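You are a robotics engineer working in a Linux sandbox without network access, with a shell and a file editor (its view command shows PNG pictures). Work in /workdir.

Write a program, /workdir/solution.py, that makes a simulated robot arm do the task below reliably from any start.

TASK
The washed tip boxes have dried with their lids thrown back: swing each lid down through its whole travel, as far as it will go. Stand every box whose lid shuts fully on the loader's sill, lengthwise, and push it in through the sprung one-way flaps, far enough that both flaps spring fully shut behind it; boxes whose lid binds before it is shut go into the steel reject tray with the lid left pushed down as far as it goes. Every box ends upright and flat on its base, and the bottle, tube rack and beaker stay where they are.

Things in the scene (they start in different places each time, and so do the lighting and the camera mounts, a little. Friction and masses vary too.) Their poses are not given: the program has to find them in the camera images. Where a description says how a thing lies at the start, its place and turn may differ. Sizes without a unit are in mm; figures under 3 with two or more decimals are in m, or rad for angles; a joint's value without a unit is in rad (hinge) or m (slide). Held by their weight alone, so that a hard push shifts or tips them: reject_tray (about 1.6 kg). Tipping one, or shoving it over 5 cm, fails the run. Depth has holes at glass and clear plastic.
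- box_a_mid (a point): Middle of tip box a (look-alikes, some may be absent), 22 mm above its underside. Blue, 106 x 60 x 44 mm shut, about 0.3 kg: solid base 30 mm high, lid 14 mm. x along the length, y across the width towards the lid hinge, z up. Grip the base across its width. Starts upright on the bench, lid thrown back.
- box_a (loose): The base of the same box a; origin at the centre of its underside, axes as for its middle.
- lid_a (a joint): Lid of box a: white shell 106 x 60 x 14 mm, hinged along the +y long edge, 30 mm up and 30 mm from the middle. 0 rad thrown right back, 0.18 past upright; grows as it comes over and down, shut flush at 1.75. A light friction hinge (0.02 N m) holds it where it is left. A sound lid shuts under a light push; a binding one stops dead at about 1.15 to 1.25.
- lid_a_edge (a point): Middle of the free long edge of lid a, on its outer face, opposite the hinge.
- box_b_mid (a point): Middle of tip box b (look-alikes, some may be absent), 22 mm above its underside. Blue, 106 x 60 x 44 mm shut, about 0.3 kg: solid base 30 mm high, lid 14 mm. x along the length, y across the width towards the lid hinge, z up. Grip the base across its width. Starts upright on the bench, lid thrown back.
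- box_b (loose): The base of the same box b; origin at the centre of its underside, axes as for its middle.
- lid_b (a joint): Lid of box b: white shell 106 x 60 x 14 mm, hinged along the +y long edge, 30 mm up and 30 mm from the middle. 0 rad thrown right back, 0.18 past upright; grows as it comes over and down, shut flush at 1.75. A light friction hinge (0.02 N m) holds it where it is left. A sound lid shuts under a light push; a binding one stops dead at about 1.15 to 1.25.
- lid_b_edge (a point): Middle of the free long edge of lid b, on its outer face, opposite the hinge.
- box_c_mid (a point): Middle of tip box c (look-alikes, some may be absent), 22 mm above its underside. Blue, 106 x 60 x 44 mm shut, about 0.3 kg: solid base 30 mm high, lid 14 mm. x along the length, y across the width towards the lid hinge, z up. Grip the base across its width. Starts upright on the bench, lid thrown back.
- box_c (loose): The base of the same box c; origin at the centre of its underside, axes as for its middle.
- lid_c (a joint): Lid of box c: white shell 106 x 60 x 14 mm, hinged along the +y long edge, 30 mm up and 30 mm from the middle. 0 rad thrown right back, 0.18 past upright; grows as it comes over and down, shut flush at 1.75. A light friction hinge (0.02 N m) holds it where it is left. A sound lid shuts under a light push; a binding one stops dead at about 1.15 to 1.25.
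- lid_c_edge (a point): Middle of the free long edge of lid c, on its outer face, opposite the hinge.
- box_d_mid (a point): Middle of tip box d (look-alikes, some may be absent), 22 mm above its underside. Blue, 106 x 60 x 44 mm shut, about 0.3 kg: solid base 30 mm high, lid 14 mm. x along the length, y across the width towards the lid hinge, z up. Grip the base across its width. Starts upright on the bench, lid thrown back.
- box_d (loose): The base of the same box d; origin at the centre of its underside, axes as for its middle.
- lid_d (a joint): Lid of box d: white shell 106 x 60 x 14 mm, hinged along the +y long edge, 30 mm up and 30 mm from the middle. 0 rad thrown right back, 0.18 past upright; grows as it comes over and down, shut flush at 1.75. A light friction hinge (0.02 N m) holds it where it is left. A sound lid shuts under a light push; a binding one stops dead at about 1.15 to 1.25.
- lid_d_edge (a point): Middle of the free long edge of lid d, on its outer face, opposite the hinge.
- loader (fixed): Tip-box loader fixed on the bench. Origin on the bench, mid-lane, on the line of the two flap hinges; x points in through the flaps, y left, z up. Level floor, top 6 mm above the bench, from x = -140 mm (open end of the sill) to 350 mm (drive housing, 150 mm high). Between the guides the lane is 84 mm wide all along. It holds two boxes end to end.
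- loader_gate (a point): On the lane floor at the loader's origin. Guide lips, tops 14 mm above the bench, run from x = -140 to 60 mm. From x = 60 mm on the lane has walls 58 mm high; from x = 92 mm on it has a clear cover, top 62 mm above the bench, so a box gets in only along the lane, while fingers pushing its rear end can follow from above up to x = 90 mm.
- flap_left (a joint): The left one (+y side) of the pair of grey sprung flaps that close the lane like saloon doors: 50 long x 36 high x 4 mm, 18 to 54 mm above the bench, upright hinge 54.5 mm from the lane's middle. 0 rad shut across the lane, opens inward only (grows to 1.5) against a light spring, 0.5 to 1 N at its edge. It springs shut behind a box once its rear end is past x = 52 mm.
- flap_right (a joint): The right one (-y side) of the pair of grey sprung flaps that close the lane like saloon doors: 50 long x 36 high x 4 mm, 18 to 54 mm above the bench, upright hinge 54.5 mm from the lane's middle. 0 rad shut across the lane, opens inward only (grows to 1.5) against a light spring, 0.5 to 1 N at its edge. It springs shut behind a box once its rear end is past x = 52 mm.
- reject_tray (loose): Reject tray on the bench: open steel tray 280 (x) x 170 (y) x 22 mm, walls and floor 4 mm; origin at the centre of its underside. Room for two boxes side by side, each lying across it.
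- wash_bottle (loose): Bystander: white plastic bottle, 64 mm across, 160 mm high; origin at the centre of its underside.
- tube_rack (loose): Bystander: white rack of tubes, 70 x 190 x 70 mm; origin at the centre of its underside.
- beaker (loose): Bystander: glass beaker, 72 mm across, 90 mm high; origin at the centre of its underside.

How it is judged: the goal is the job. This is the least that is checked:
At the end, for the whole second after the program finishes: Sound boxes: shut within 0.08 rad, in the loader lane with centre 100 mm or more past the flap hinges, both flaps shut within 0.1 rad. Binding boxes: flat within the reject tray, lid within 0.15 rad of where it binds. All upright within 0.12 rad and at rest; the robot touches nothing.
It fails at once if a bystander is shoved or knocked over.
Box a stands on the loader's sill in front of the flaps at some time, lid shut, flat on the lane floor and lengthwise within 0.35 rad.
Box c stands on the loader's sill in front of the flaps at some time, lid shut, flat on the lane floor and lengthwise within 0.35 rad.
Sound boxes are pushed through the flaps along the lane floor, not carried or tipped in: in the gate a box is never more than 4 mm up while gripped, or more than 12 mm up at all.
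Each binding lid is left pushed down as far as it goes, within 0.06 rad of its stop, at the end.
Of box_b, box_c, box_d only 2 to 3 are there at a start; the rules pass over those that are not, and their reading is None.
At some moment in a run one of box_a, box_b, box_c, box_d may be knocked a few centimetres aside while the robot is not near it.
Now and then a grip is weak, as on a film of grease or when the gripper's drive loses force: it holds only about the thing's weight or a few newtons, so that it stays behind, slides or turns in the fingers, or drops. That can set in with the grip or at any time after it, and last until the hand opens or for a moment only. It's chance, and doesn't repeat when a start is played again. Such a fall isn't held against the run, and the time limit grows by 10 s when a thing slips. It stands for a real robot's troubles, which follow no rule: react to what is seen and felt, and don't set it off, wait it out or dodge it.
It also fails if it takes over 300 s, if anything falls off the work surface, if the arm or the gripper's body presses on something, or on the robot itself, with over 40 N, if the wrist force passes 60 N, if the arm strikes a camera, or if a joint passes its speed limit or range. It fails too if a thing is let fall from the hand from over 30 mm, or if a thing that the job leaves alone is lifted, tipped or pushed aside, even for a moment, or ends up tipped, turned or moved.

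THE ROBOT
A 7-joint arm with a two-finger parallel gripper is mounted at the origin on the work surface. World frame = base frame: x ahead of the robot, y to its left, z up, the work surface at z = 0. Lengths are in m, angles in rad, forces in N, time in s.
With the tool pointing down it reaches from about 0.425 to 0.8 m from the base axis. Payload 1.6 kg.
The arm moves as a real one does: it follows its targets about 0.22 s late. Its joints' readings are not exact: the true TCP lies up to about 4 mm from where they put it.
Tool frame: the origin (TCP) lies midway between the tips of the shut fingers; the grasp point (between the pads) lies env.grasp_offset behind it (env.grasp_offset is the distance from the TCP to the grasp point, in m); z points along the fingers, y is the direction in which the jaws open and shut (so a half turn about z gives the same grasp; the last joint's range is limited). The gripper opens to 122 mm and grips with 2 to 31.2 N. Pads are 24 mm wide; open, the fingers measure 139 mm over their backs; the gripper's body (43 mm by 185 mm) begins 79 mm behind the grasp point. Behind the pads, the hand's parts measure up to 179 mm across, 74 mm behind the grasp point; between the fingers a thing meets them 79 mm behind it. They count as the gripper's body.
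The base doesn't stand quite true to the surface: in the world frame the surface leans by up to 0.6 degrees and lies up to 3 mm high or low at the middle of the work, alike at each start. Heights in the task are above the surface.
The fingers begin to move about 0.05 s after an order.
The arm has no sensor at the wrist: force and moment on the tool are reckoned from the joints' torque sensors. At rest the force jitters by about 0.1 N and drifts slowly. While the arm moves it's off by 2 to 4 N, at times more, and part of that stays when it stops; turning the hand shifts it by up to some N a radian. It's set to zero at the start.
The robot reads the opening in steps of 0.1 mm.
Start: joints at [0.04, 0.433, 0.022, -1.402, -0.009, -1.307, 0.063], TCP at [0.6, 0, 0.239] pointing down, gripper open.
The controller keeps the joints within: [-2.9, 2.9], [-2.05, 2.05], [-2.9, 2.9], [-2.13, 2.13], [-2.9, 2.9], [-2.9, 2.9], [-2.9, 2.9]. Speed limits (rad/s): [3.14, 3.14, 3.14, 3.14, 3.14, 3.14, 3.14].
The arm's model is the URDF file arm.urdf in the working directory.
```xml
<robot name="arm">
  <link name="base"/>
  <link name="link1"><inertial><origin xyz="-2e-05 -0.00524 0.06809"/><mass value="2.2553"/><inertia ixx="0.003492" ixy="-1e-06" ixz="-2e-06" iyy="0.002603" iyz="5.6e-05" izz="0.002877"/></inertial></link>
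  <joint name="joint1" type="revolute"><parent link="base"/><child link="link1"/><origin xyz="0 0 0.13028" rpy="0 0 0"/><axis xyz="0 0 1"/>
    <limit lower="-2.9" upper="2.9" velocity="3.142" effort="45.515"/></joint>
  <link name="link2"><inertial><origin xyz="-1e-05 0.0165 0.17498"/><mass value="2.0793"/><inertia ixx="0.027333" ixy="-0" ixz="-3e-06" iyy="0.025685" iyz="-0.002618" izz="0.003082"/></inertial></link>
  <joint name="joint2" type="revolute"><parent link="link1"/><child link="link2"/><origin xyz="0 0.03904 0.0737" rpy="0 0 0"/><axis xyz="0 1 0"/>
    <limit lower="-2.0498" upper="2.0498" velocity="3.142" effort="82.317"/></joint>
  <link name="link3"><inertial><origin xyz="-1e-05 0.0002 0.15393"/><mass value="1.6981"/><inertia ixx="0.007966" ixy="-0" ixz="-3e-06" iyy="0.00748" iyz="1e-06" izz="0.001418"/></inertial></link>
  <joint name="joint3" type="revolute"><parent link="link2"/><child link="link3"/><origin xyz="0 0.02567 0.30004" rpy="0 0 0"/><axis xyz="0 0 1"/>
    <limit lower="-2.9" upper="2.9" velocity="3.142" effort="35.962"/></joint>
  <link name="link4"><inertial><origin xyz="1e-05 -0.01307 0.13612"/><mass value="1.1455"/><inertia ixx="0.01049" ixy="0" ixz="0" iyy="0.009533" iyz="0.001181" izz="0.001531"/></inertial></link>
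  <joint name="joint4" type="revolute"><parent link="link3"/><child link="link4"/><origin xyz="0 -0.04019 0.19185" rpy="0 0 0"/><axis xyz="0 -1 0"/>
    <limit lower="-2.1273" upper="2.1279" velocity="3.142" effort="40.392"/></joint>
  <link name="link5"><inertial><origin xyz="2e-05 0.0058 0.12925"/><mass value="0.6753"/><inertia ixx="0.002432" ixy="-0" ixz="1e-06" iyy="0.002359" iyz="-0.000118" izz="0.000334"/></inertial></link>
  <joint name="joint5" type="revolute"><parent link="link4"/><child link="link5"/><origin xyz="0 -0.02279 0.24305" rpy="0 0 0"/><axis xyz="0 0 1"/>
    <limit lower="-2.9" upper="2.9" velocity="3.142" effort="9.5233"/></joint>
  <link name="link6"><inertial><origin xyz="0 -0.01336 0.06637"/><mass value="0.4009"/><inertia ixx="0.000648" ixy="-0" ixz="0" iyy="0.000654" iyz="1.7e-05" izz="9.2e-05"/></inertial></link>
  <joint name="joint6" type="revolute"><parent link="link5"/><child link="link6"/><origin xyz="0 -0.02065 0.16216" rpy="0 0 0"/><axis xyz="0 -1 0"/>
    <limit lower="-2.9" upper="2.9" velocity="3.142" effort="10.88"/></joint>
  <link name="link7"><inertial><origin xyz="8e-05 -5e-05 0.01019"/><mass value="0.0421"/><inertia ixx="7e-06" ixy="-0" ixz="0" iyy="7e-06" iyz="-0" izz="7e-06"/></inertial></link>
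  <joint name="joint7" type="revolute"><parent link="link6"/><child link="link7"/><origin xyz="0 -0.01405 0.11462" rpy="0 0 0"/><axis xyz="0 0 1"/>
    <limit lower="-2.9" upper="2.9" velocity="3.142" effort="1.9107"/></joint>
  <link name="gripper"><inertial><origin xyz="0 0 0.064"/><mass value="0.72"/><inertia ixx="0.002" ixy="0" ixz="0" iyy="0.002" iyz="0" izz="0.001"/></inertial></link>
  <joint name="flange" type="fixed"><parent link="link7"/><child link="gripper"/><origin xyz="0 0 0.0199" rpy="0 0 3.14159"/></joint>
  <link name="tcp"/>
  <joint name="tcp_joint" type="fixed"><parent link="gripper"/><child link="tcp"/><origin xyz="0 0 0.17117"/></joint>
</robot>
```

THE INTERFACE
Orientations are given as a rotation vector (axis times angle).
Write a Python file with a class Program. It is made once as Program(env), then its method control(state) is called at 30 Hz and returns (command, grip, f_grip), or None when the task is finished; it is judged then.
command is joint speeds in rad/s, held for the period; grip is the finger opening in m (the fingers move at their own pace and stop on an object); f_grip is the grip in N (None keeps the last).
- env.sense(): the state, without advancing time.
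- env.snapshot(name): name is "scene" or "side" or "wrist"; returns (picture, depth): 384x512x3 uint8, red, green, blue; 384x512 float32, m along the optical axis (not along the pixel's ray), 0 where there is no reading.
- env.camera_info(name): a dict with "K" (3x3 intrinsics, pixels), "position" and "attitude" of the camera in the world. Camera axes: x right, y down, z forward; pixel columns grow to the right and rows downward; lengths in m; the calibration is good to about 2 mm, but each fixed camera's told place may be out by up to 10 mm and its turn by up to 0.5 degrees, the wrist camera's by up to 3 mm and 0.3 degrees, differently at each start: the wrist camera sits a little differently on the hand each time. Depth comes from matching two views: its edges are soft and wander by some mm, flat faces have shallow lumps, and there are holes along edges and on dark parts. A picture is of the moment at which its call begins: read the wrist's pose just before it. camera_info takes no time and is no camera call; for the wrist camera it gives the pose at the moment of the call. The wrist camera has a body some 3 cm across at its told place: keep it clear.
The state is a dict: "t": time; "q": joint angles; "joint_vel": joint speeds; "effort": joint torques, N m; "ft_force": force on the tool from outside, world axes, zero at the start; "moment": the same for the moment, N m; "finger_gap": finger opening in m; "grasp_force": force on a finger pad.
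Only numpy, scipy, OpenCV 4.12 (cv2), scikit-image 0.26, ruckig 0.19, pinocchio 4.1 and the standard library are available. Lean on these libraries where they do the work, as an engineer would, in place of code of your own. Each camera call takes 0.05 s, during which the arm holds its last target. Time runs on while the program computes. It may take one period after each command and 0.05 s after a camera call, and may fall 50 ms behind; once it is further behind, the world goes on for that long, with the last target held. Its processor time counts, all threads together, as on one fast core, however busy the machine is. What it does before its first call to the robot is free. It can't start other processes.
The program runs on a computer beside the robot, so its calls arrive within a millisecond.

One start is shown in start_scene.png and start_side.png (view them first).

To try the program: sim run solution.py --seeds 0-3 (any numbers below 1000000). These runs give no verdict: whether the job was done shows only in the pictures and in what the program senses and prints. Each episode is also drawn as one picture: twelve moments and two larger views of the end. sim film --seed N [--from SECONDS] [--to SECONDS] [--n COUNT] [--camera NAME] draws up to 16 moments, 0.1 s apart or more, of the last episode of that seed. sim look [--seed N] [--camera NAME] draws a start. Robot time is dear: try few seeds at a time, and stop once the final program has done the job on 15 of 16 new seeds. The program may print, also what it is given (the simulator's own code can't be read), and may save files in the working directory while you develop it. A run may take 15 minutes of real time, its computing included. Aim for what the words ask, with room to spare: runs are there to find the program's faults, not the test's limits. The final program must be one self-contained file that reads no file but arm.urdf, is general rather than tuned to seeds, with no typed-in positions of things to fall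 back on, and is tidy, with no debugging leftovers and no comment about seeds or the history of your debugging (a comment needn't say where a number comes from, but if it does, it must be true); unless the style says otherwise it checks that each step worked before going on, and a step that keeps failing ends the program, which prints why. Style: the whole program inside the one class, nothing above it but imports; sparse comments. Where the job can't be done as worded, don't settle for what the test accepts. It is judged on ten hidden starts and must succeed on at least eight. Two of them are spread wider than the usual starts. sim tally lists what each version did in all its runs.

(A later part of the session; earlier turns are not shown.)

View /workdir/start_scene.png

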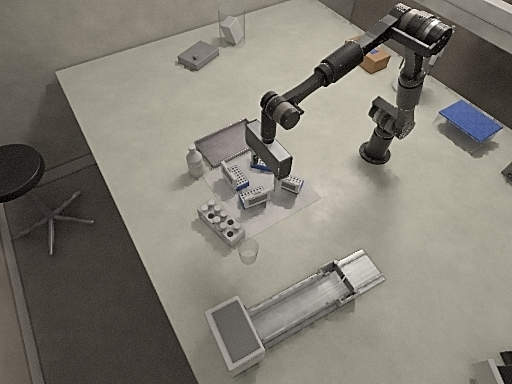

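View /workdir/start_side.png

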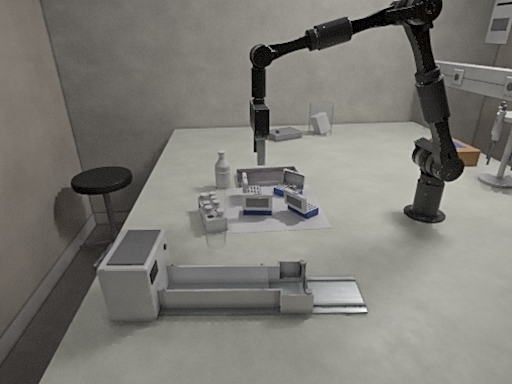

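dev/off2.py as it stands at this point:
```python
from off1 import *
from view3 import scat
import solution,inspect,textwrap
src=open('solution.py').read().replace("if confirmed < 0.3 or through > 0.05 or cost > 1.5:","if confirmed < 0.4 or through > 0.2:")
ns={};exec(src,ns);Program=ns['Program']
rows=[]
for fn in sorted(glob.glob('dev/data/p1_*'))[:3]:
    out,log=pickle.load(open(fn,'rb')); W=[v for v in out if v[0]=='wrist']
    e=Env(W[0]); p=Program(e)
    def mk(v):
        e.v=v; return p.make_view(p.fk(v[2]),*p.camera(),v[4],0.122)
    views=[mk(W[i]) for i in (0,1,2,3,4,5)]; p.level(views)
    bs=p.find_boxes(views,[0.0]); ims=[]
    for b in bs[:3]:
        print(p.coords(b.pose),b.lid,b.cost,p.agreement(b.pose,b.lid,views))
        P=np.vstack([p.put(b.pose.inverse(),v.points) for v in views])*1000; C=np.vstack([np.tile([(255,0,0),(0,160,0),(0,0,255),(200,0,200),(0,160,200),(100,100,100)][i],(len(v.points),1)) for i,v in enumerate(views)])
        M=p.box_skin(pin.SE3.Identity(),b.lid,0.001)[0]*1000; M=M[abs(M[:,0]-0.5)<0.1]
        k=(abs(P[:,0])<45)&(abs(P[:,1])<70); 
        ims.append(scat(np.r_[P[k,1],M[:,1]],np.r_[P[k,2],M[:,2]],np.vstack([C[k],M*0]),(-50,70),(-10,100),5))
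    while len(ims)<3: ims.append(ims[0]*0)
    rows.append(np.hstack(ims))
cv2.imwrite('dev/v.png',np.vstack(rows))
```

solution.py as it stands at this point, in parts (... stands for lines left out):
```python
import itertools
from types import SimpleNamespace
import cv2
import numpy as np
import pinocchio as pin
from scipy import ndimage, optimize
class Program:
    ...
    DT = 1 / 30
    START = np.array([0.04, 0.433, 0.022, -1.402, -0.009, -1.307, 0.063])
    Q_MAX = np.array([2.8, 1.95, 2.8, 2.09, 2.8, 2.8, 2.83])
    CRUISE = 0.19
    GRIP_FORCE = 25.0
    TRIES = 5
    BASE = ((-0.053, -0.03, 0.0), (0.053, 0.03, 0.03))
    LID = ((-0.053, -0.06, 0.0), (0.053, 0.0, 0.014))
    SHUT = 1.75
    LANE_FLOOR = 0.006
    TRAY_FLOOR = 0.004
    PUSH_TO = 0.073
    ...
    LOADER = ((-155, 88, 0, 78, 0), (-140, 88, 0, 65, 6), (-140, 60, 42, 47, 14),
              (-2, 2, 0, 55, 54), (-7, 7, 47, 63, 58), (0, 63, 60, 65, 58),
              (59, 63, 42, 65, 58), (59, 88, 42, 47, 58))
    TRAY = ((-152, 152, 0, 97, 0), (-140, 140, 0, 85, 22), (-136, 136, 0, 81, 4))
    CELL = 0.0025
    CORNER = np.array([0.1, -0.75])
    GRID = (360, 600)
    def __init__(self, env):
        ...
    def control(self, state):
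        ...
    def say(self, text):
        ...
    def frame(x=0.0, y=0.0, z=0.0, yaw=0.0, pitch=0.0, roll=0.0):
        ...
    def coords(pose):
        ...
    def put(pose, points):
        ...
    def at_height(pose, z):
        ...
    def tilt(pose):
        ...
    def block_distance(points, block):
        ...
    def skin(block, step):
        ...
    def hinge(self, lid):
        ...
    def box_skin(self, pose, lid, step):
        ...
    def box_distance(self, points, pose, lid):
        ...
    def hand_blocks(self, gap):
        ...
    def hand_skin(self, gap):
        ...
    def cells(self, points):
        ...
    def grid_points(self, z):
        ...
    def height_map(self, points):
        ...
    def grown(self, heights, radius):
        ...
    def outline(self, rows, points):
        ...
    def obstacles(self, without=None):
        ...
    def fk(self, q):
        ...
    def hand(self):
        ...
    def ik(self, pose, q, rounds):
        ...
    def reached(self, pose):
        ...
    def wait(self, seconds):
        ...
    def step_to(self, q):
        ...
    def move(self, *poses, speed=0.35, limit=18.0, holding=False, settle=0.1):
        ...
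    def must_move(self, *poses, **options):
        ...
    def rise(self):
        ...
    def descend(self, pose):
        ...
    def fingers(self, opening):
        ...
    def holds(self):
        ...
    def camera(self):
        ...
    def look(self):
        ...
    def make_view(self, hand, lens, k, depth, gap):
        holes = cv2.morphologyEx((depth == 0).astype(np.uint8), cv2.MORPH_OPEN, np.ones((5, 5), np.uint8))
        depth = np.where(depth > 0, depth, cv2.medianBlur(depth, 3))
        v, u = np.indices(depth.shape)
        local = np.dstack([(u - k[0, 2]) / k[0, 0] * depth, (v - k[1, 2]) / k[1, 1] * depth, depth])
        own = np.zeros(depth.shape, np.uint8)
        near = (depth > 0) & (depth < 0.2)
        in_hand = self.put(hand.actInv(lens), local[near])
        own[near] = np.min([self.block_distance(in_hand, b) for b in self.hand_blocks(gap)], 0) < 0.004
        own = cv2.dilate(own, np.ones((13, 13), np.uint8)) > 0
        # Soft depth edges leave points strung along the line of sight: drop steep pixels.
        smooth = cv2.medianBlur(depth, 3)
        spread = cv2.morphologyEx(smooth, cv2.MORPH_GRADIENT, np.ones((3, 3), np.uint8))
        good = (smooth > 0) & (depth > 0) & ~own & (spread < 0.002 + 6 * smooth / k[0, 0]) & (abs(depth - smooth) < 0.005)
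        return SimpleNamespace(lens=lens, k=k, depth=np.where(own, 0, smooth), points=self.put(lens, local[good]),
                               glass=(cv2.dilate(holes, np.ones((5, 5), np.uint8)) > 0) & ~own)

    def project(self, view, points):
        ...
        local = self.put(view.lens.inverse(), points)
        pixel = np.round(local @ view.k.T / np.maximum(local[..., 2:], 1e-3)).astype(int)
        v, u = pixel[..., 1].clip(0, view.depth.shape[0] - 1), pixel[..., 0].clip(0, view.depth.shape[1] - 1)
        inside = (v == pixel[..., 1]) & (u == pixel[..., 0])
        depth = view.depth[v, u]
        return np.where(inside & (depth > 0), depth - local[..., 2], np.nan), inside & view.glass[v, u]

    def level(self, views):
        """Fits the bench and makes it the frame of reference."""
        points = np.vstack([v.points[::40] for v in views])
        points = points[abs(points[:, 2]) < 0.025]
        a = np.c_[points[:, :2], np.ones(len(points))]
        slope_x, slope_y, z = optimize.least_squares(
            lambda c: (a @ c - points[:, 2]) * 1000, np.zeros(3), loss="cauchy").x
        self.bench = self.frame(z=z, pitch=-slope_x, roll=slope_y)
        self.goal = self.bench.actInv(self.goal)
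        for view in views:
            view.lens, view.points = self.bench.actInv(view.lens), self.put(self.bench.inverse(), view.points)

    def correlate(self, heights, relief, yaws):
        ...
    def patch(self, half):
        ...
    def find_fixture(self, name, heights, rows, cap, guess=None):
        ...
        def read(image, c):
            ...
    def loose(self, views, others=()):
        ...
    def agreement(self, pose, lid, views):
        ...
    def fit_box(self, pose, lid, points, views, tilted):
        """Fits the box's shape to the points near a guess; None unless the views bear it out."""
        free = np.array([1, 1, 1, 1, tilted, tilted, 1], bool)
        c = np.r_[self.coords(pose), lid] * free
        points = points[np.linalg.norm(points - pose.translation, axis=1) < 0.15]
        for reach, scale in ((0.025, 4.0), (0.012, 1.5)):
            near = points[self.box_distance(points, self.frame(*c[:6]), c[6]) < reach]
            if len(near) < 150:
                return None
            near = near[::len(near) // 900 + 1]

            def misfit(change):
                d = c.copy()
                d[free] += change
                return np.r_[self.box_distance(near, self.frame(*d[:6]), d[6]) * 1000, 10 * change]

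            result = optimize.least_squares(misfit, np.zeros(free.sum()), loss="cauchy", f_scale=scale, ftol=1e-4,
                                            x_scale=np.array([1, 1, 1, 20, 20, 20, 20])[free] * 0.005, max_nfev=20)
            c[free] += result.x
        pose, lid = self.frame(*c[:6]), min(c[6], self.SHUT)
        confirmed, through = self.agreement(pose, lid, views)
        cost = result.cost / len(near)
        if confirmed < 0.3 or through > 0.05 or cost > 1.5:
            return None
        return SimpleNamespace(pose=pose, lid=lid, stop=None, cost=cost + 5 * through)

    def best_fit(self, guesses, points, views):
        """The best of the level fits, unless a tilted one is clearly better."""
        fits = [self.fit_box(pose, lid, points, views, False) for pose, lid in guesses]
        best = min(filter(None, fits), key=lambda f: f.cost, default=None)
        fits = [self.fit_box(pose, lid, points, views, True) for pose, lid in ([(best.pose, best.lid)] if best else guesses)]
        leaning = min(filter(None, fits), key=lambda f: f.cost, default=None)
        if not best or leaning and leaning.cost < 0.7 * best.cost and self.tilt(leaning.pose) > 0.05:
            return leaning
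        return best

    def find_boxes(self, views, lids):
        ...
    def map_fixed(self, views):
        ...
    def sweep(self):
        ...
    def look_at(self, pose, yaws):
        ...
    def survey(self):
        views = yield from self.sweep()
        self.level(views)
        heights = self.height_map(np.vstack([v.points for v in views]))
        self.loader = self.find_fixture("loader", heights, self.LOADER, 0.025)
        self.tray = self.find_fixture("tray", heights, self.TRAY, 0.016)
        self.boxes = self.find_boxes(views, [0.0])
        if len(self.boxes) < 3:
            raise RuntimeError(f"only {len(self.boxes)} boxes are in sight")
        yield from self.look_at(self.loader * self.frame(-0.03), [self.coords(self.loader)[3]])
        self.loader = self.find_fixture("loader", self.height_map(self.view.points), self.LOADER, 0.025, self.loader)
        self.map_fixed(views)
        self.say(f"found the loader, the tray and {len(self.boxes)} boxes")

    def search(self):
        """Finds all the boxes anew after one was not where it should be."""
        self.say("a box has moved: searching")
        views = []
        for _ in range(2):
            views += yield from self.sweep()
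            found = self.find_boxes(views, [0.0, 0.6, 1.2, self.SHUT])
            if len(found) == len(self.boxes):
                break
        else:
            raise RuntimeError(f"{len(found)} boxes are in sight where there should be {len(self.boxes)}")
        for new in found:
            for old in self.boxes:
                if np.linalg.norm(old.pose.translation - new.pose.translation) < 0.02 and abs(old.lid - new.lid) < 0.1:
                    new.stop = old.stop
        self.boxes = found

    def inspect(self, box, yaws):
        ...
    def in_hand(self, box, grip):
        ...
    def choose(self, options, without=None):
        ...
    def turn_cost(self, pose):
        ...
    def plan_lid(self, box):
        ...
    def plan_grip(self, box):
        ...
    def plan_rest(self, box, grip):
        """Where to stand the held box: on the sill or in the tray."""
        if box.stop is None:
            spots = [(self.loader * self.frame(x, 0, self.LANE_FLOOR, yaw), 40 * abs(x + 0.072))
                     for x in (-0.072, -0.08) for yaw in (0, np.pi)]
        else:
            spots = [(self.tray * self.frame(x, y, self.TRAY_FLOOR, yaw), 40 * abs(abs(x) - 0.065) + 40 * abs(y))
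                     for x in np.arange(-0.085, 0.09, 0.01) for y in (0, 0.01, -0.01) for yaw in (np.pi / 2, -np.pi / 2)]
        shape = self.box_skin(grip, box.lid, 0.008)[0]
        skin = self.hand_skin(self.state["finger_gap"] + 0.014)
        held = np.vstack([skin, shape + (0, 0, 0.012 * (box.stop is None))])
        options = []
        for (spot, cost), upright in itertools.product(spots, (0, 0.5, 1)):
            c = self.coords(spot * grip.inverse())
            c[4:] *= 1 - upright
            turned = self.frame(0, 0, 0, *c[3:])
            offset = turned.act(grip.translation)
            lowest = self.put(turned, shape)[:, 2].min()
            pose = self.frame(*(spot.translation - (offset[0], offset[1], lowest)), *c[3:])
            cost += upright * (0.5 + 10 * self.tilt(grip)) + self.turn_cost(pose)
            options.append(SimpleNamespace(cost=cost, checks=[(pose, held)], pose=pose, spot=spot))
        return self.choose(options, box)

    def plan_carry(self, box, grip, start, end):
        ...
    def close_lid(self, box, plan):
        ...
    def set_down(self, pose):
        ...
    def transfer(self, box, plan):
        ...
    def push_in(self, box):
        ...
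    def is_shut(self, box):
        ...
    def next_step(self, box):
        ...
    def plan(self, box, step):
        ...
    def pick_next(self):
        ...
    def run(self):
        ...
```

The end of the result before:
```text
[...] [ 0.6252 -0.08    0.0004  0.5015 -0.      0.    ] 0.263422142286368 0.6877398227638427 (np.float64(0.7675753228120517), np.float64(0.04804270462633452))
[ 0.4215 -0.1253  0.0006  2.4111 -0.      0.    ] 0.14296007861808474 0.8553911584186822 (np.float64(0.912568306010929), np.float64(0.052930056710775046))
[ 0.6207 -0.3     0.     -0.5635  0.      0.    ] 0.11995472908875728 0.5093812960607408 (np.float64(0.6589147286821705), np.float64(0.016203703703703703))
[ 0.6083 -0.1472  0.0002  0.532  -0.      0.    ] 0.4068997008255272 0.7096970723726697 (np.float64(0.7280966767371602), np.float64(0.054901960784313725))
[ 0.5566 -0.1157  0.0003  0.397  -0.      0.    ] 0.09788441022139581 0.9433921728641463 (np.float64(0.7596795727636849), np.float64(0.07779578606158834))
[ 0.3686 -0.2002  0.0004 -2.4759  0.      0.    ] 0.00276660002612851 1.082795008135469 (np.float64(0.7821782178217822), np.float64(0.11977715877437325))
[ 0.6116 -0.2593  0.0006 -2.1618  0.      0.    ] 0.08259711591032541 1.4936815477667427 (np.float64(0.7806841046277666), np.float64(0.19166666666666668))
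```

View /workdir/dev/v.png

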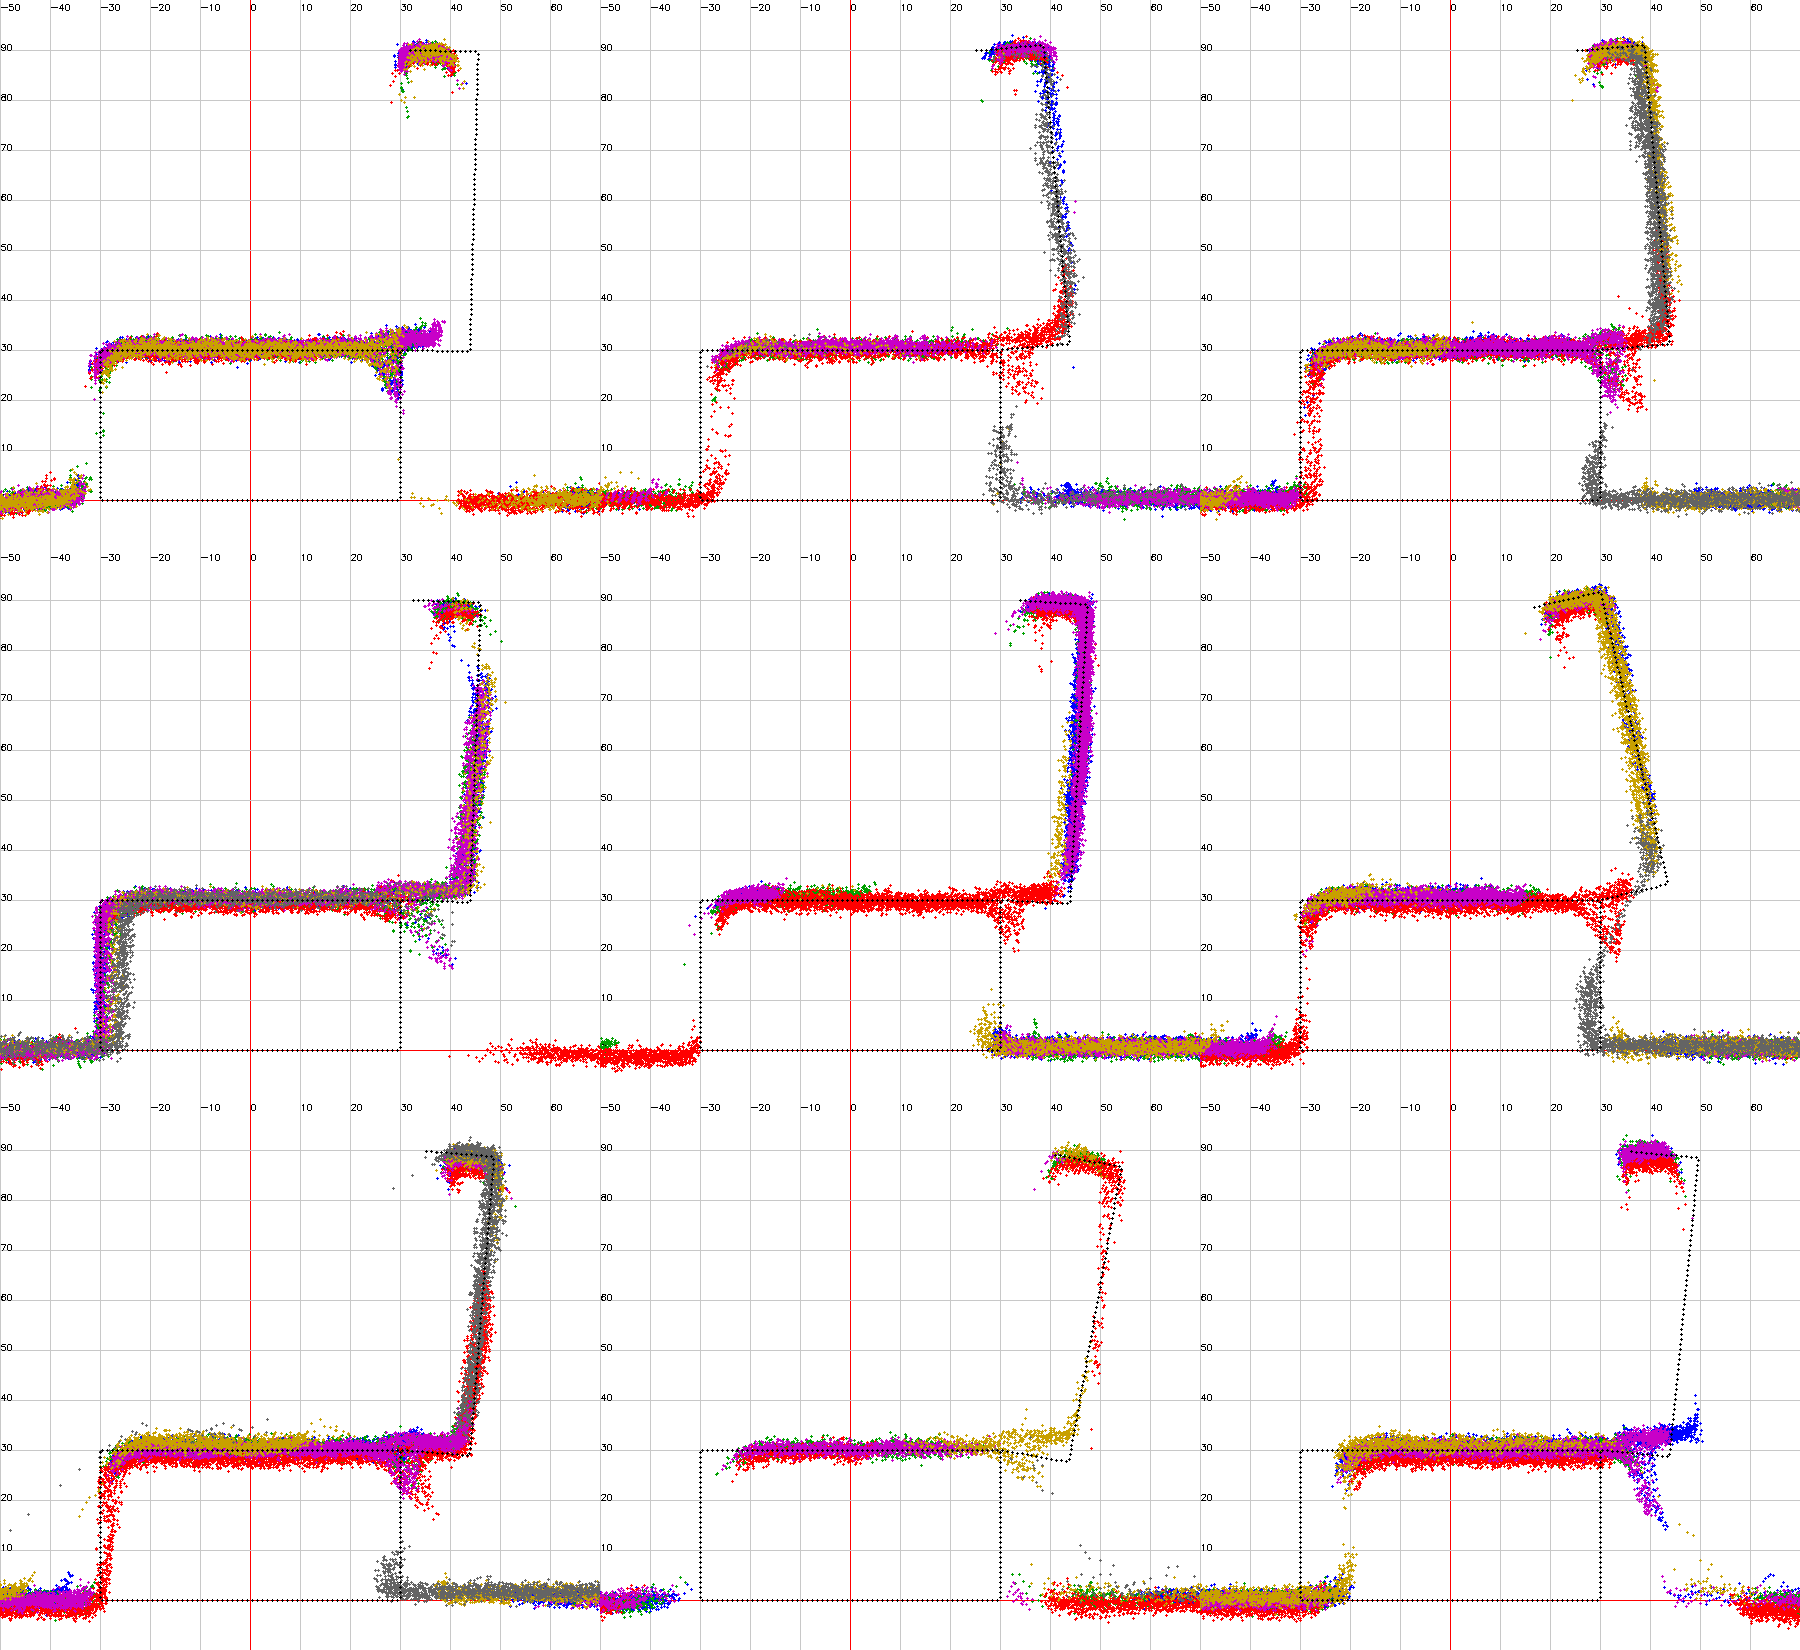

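```bash
cd /workdir; python - <<'E'
s=open('solution.py').read()
def rep(a,b):
    global s
    assert s.count(a)==1,a
    s=s.replace(a,b)
rep('''        return SimpleNamespace(lens=lens, k=k, depth=np.where(own, 0, smooth), points=self.put(lens, local[good]),
''','''        smooth = np.where(own, 0, smooth)
        return SimpleNamespace(lens=lens, k=k, depth=smooth, points=self.put(lens, local[good]),
                               clear=cv2.GaussianBlur(cv2.erode(smooth, np.ones((3, 3))), (0, 0), 1.5),
''')
rep('''    def level(self''','''    def seen_through(self, view, points):
        """A smooth measure of how far the view sees past each point; 0 where it does not."""
        x, y, z = (self.put(view.lens.inverse(), points) @ view.k.T).T
        return np.clip(ndimage.map_coordinates(view.clear, [y / z, x / z], np.float64, order=1) - z, 0, 0.04)

    def level(self''')
a=s.index('        points = points[np.linalg.norm(points - pose.translation, axis=1) < 0.15]'); b=s.index('    def best_fit')
s=s[:a]+'''        points = points[np.linalg.norm(points - pose.translation, axis=1) < 0.15]
        base, shell = self.skin(self.BASE, 0.008)[0], self.skin(self.LID, 0.007)[0]
        base = base[base[:, 2] > 0.02]
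        for reach, scale in ((0.025, 4.0), (0.012, 1.5)):
            near = points[self.box_distance(points, self.frame(*c[:6]), c[6]) < reach]
            if len(near) < 150:
                return None
            near = near[::len(near) // 600 + 1]

            def misfit(change):
                d = c.copy()
                d[free] += change
                trial = self.frame(*d[:6])
                surface = np.vstack([self.put(trial, base), self.put(trial * self.hinge(d[6]), shell)])
                through = sum(self.seen_through(view, surface) for view in views) / len(views) ** 0.5
                return np.r_[self.box_distance(near, trial, d[6]) * 1000, through * 100, 10 * change]

            result = optimize.least_squares(misfit, np.zeros(free.sum()), loss="cauchy", f_scale=scale, ftol=1e-3,
                                            x_scale=np.array([1, 1, 1, 20, 20, 20, 20])[free] * 0.005, max_nfev=20)
            c[free] += result.x
        pose, lid = self.frame(*c[:6]), min(c[6], self.SHUT)
        confirmed, through = self.agreement(pose, lid, views)
        cost = result.cost / len(near)
        if confirmed < 0.3 or through > 0.08 or cost > 1.8:
            return None
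        return SimpleNamespace(pose=pose, lid=lid, stop=None, cost=cost + 5 * through)

'''+s[b:]
rep("find_boxes(views, [0.0])","find_boxes(views, [0.25])")
rep("[0.0, 0.6, 1.2, self.SHUT]","[0.2, 0.7, 1.2, self.SHUT]")
rep('''        held = np.vstack([skin, shape + (0, 0, 0.012 * (box.stop is None))])
''','''        held = np.vstack([skin, shape]) + (0, 0, 0.009 * (box.stop is None))
''')
open('solution.py','w').write(s)
E
sed -i 's/if confirmed < 0.3 or through > 0.05 or cost > 1.5:/XX/; s/\[0.0\]/[0.25]/' dev/off2.py; sed -i 's/\[0.0\]/[0.25]/' dev/off1.py
export OMP_NUM_THREADS=1 OPENBLAS_NUM_THREADS=1;  python dev/off1.py; python dev/off2.py
```

View /workdir/dev/v.png

```text
[ 0.5715  0.3251  0.     -0.1027  0.      0.    ] [ 0.5695  0.3246  0.     -0.0955  0.      0.    ] [ 0.4732 -0.3614  0.      0.0572 -0.      0.    ]
times 0.1901252269744873 2.060458183288574 4.0258917808532715 1.3000423908233643
[ 0.4959  0.0345  0.0004 -2.6184  0.      0.    ] 0.279 0.8 (np.float64(0.7335984095427436), np.float64(0.034031413612565446))
   close [ 0.4966  0.0342  0.0002 -2.6265  0.      0.    ] 0.28 0.52
   lid (np.float64(0.11), array([ 0.    ,  0.0597,  0.0782,  3.1416, -0.    ,  0.    ])) 0.027507305145263672
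[ 0.6253 -0.079   0.0002  0.497  -0.      0.    ] 0.275 0.82 (np.float64(0.7181069958847737), np.float64(0.027855153203342618))
   close [ 0.6243 -0.078   0.0007  0.4955 -0.      0.    ] 0.256 0.6
   lid (np.float64(0.1), array([-0.    ,  0.0599,  0.0781,  0.    , -0.    ,  0.    ])) 0.03228020668029785
[ 0.6683 -0.1951  0.0004  1.5851 -0.      0.    ] 0.15 0.57 (np.float64(0.9325513196480938), np.float64(0.018518518518518517))
   close [ 0.6662 -0.1946  0.0007  1.5891 -0.      0.    ] 0.177 0.79
   lid (np.float64(0.28), array([ 0.    ,  0.0663,  0.0766,  3.1416, -0.    ,  0.    ])) 0.03477978706359863
   grip 1.75 (np.float64(0.1), 0.092, array([-0.    ,  0.    ,  0.009 ,  3.1416, -0.    ,  0.    ])) 0.06 0.08 [0.4483 0.2139 0.045 ] 0.14
   grip 1.75 (np.float64(0.71), 0.092, array([ 0.012,  0.   ,  0.009,  0.   , -0.   ,  0.   ])) 0.05 0.08 [0.6464 0.0627 0.089 ] 0.12
   grip 1.75 (np.float64(0.28), 0.092, array([ 0.    ,  0.    ,  0.009 , -3.1416, -0.    ,  0.    ])) 0.04 0.08 [ 0.6654 -0.0216  0.089 ] 0.14
   grip 1.2 (np.float64(0.1), np.float64(0.09931762120502922), array([-0.    ,  0.0037,  0.009 ,  3.1416, -0.    ,  0.    ])) 0.05 0.23 [ 0.4906 -0.2181  0.1222] 0.15
   grip 1.2 (np.float64(0.71), np.float64(0.09931762120502922), array([ 0.012 ,  0.0037,  0.009 ,  0.    , -0.    ,  0.    ])) 0.05 0.23 [ 0.4607 -0.2249  0.0695] 0.18
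   grip 1.2 (np.float64(0.28), np.float64(0.09931762120502922), array([ 0.    ,  0.0037,  0.009 ,  3.1416, -0.    ,  0.    ])) 0.04 0.23 [ 0.5866 -0.2462  0.053 ] 0.13
[ 0.4945  0.2778  0.      0.2757 -0.      0.    ] [ 0.4942  0.2772  0.      0.2822 -0.      0.    ] [ 0.5211 -0.4841  0.     -3.18   -0.      0.    ]
times 0.17697620391845703 1.942795991897583 4.4095234870910645 2.3324925899505615
[ 0.6211 -0.302  -0.0001 -0.5407  0.      0.    ] 0.086 1.02 (np.float64(0.72265625), np.float64(0.07960199004975124))
   close [ 0.6213 -0.3001  0.0003 -0.5705  0.      0.    ] 0.12 0.3
   lid (np.float64(0.07), array([ 0.    ,  0.07  ,  0.0755,  0.    , -0.    ,  0.    ])) 0.05371546745300293
[ 0.6091 -0.1472 -0.0002  0.5263 -0.      0.    ] 0.393 0.74 (np.float64(0.7699115044247787), np.float64(0.03064066852367688))
   close [ 0.6078 -0.1457  0.0006  0.5189 -0.      0.    ] 0.417 0.34
   lid (np.float64(0.12), array([ 0.    ,  0.0542,  0.0789,  0.    , -0.    ,  0.    ])) 0.04713177680969238
[ 0.4215 -0.1268  0.0004  2.3965 -0.      0.    ] 0.122 1.03 (np.float64(0.927170868347339), np.float64(0.05157593123209169))
   close [ 0.4212 -0.1247  0.0011  2.4152 -0.      0.    ] 0.138 0.68
   lid (np.float64(0.2), array([ 0.    ,  0.0679,  0.0761,  3.1416, -0.    ,  0.    ])) 0.05033254623413086
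[ 0.322  -0.3115  0.0002 -1.8087  0.      0.    ] 0.204 0.72 (np.float64(0.601063829787234), np.float64(0.05042016806722689))
   lid (np.float64(0.29), array([ 0.    ,  0.0634,  0.0773,  0.    , -0.    ,  0.    ])) 0.05141139030456543
   grip 1.75 (np.float64(0.06), 0.092, array([ 0.   ,  0.   ,  0.009,  0.   , -0.   ,  0.   ])) 0.07 0.05 [0.4564 0.0176 0.0754] 0.25
   grip 1.75 (np.float64(0.13), 0.092, array([ 0.   ,  0.   ,  0.009,  0.   , -0.   ,  0.   ])) 0.08 0.05 [0.4532 0.0754 0.045 ] 0.22
   grip 1.75 (np.float64(0.19), 0.092, array([ 0.    ,  0.    ,  0.009 , -3.1416, -0.    ,  0.    ])) 0.08 0.05 [0.4237 0.1042 0.045 ] 0.19
   grip 1.75 (np.float64(0.28), 0.092, array([-0.   ,  0.   ,  0.009,  0.   , -0.   ,  0.   ])) 0.08 0.05 [0.3839 0.0303 0.0754] 0.22
   grip 1.2 (np.float64(0.06), np.float64(0.09931762120502922), array([-0.    ,  0.0037,  0.009 ,  0.    , -0.    ,  0.    ])) 0.08 0.24 [ 0.5741 -0.3537  0.053 ] 0.22
   grip 1.2 (np.float64(0.13), np.float64(0.09931762120502922), array([-0.    ,  0.0037,  0.009 ,  0.    , -0.    ,  0.    ])) 0.08 0.24 [ 0.4272 -0.3066  0.0682] 0.27
   grip 1.2 (np.float64(0.2), np.float64(0.09931762120502922), array([ 0.    ,  0.0037,  0.009 ,  3.1416, -0.    ,  0.    ])) 0.08 0.24 [ 0.4291 -0.2351  0.053 ] 0.27
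   grip 1.2 (np.float64(0.29), np.float64(0.09931762120502922), array([ 0.    ,  0.0037,  0.009 ,  0.    , -0.    ,  0.    ])) 0.08 0.24 [ 0.3659 -0.3631  0.053 ] 0.24
[ 0.453   0.3095  0.     -0.063   0.      0.    ] [ 0.4511  0.3098  0.     -0.0638  0.      0.    ] [ 0.5207 -0.4611  0.     -0.1448  0.      0.    ]
times 0.1893010139465332 1.9918732643127441 4.626343727111816 1.2100160121917725
[ 0.3701 -0.2039  0.0001 -2.4524 -0.001  -0.0114] 0.098 1.0 (np.float64(0.7530864197530864), np.float64(0.07575757575757576))
   close [ 0.3723 -0.2036  0.0005 -2.4516  0.      0.    ] 0.07 0.26
   lid (np.float64(0.19), array([0.    , 0.0693, 0.0757, 3.1416, 0.    , 0.    ])) 0.03206348419189453
[ 0.5568 -0.1164 -0.0003  0.3988 -0.      0.    ] 0.067 1.13 (np.float64(0.7324723247232472), np.float64(0.0387409200968523))
   close [ 0.5566 -0.1132  0.0001  0.4021 -0.      0.    ] 0.038 0.89
   lid (np.float64(0.09), array([-0.    ,  0.0711,  0.0751,  0.    , -0.    ,  0.    ])) 0.04104018211364746
[ 0.6196 -0.2655 -0.0003 -2.1542  0.      0.    ] 0.311 0.75 (np.float64(0.9107142857142857), np.float64(0.019230769230769232))
   close [ 0.6209 -0.2649  0.0004 -2.1617  0.      0.    ] 0.299 0.66
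   lid (np.float64(1.46), array([-0.018 ,  0.0587,  0.0784,  1.5708, -0.    ,  0.    ])) 0.08117389678955078
   grip 1.75 (np.float64(0.4), 0.092, array([-0.    ,  0.    ,  0.009 ,  3.1416,  0.    ,  0.    ])) 0.06 0.08 [ 0.3735 -0.0486  0.0815] 0.15
   grip 1.75 (np.float64(0.1), 0.092, array([ 0.   ,  0.   ,  0.009,  0.   , -0.   ,  0.   ])) 0.06 0.08 [0.4051 0.123  0.089 ] 0.16
   grip 1.75 (np.float64(2.43), 0.092, array([-0.024 , -0.    ,  0.0114, -3.1416,  0.2   , -0.    ])) 0.14 0.08 [0.4036 0.0515 0.0839] 0.25
   grip 1.2 (np.float64(0.36), np.float64(0.09931762120502922), array([0.    , 0.0037, 0.009 , 3.1416, 0.    , 0.    ])) 0.05 0.26 [ 0.3966 -0.2801  0.053 ] 0.2
   grip 1.2 (np.float64(0.1), np.float64(0.09931762120502922), array([ 0.    ,  0.0037,  0.009 ,  0.    , -0.    ,  0.    ])) 0.05 0.27 [ 0.5268 -0.2148  0.053 ] 0.19
   grip 1.2 (np.float64(2.84), np.float64(0.09931762120502922), array([-0.012 ,  0.0037,  0.0138,  3.1416,  0.4   , -0.    ])) 0.15 0.26 [ 0.538  -0.2864  0.0578] 0.27
[ 0.5791  0.3514  0.      0.1178 -0.      0.    ] [ 0.5767  0.3523  0.      0.1262 -0.      0.    ] [ 0.4868 -0.4818  0.     -0.1111  0.      0.    ]
times 0.16775798797607422 2.0977675914764404 5.630305767059326 0.7407505512237549
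[ 0.4716 -0.2392  0.      0.6796 -0.0043 -0.0114] 0.329 0.93 (np.float64(0.7559681697612732), np.float64(0.07766990291262135))
   lid (np.float64(0.18), array([-0.    ,  0.0573,  0.0786,  0.    ,  0.    ,  0.    ])) 0.02521371841430664
[ 0.6444 -0.0491  0.0002 -0.9071  0.      0.    ] 0.108 0.95 (np.float64(0.8305084745762712), np.float64(0.052486187845303865))
   close [ 0.6445 -0.0483 -0.0003 -0.9181  0.      0.    ] 0.101 0.58
   lid (np.float64(0.18), array([ 0.    ,  0.0687,  0.0759,  0.    , -0.    ,  0.    ])) 0.035056352615356445
   grip 1.75 (np.float64(0.18), 0.092, array([-0.   , -0.   ,  0.009,  0.   ,  0.   ,  0.   ])) 0.05 0.06 [0.3933 0.1163 0.1196] 0.13
   grip 1.75 (np.float64(0.17), 0.092, array([ 0.   ,  0.   ,  0.009,  0.   , -0.   ,  0.   ])) 0.05 0.06 [0.5151 0.1697 0.062 ] 0.13
   grip 1.2 (np.float64(0.18), np.float64(0.09931762120502922), array([-0.    ,  0.0037,  0.009 ,  0.    ,  0.    ,  0.    ])) 0.04 0.25 [ 0.4562 -0.3079  0.053 ] 0.17
   grip 1.2 (np.float64(0.17), np.float64(0.09931762120502922), array([-0.    ,  0.0037,  0.009 ,  0.    , -0.    ,  0.    ])) 0.06 0.25 [ 0.5588 -0.3267  0.0541] 0.18
[ 0.4141 -0.1657  0.0003  0.1205 -0.      0.    ] 0.2792384530149517 0.9266442026476415 (np.float64(0.7472118959107806), np.float64(0.06511627906976744))
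[ 0.4963  0.0341  0.0004 -2.6239  0.      0.    ] 0.2829055181476806 0.6768625118047452 (np.float64(0.6927860696517413), np.float64(0.03298611111111111))
[ 0.6254 -0.0774  0.0003  0.4878 -0.      0.    ] 0.279974800060683 0.8070218664903146 (np.float64(0.7888730385164051), np.float64(0.02982456140350877))
[ 0.6213 -0.3006 -0.     -0.565   0.      0.    ] 0.11311395663945122 0.5881592207392424 (np.float64(0.6488188976377953), np.float64(0.021377672209026127))
[ 0.6094 -0.1466  0.0001  0.5175 -0.      0.    ] 0.3926023599324112 0.6613441519340435 (np.float64(0.7450682852807283), np.float64(0.03536345776031434))
[ 0.422  -0.126   0.0006  2.4138 -0.      0.    ] 0.11669369959174138 0.9573078686429654 (np.float64(0.9274047186932849), np.float64(0.034026465028355386))
[ 0.3705 -0.2025  0.0003 -2.4684  0.      0.    ] 0.05556748065796974 0.8837337971694893 (np.float64(0.7647058823529411), np.float64(0.07142857142857142))
[ 0.6204 -0.2647  0.0005 -2.1619  0.      0.    ] 0.3062929185152309 0.6923649242288334 (np.float64(0.9256198347107438), np.float64(0.013215859030837005))
[ 0.5571 -0.1165  0.0004  0.394  -0.      0.    ] 0.010287617147834077 1.181483453720165 (np.float64(0.7641509433962265), np.float64(0.061258278145695365))
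```

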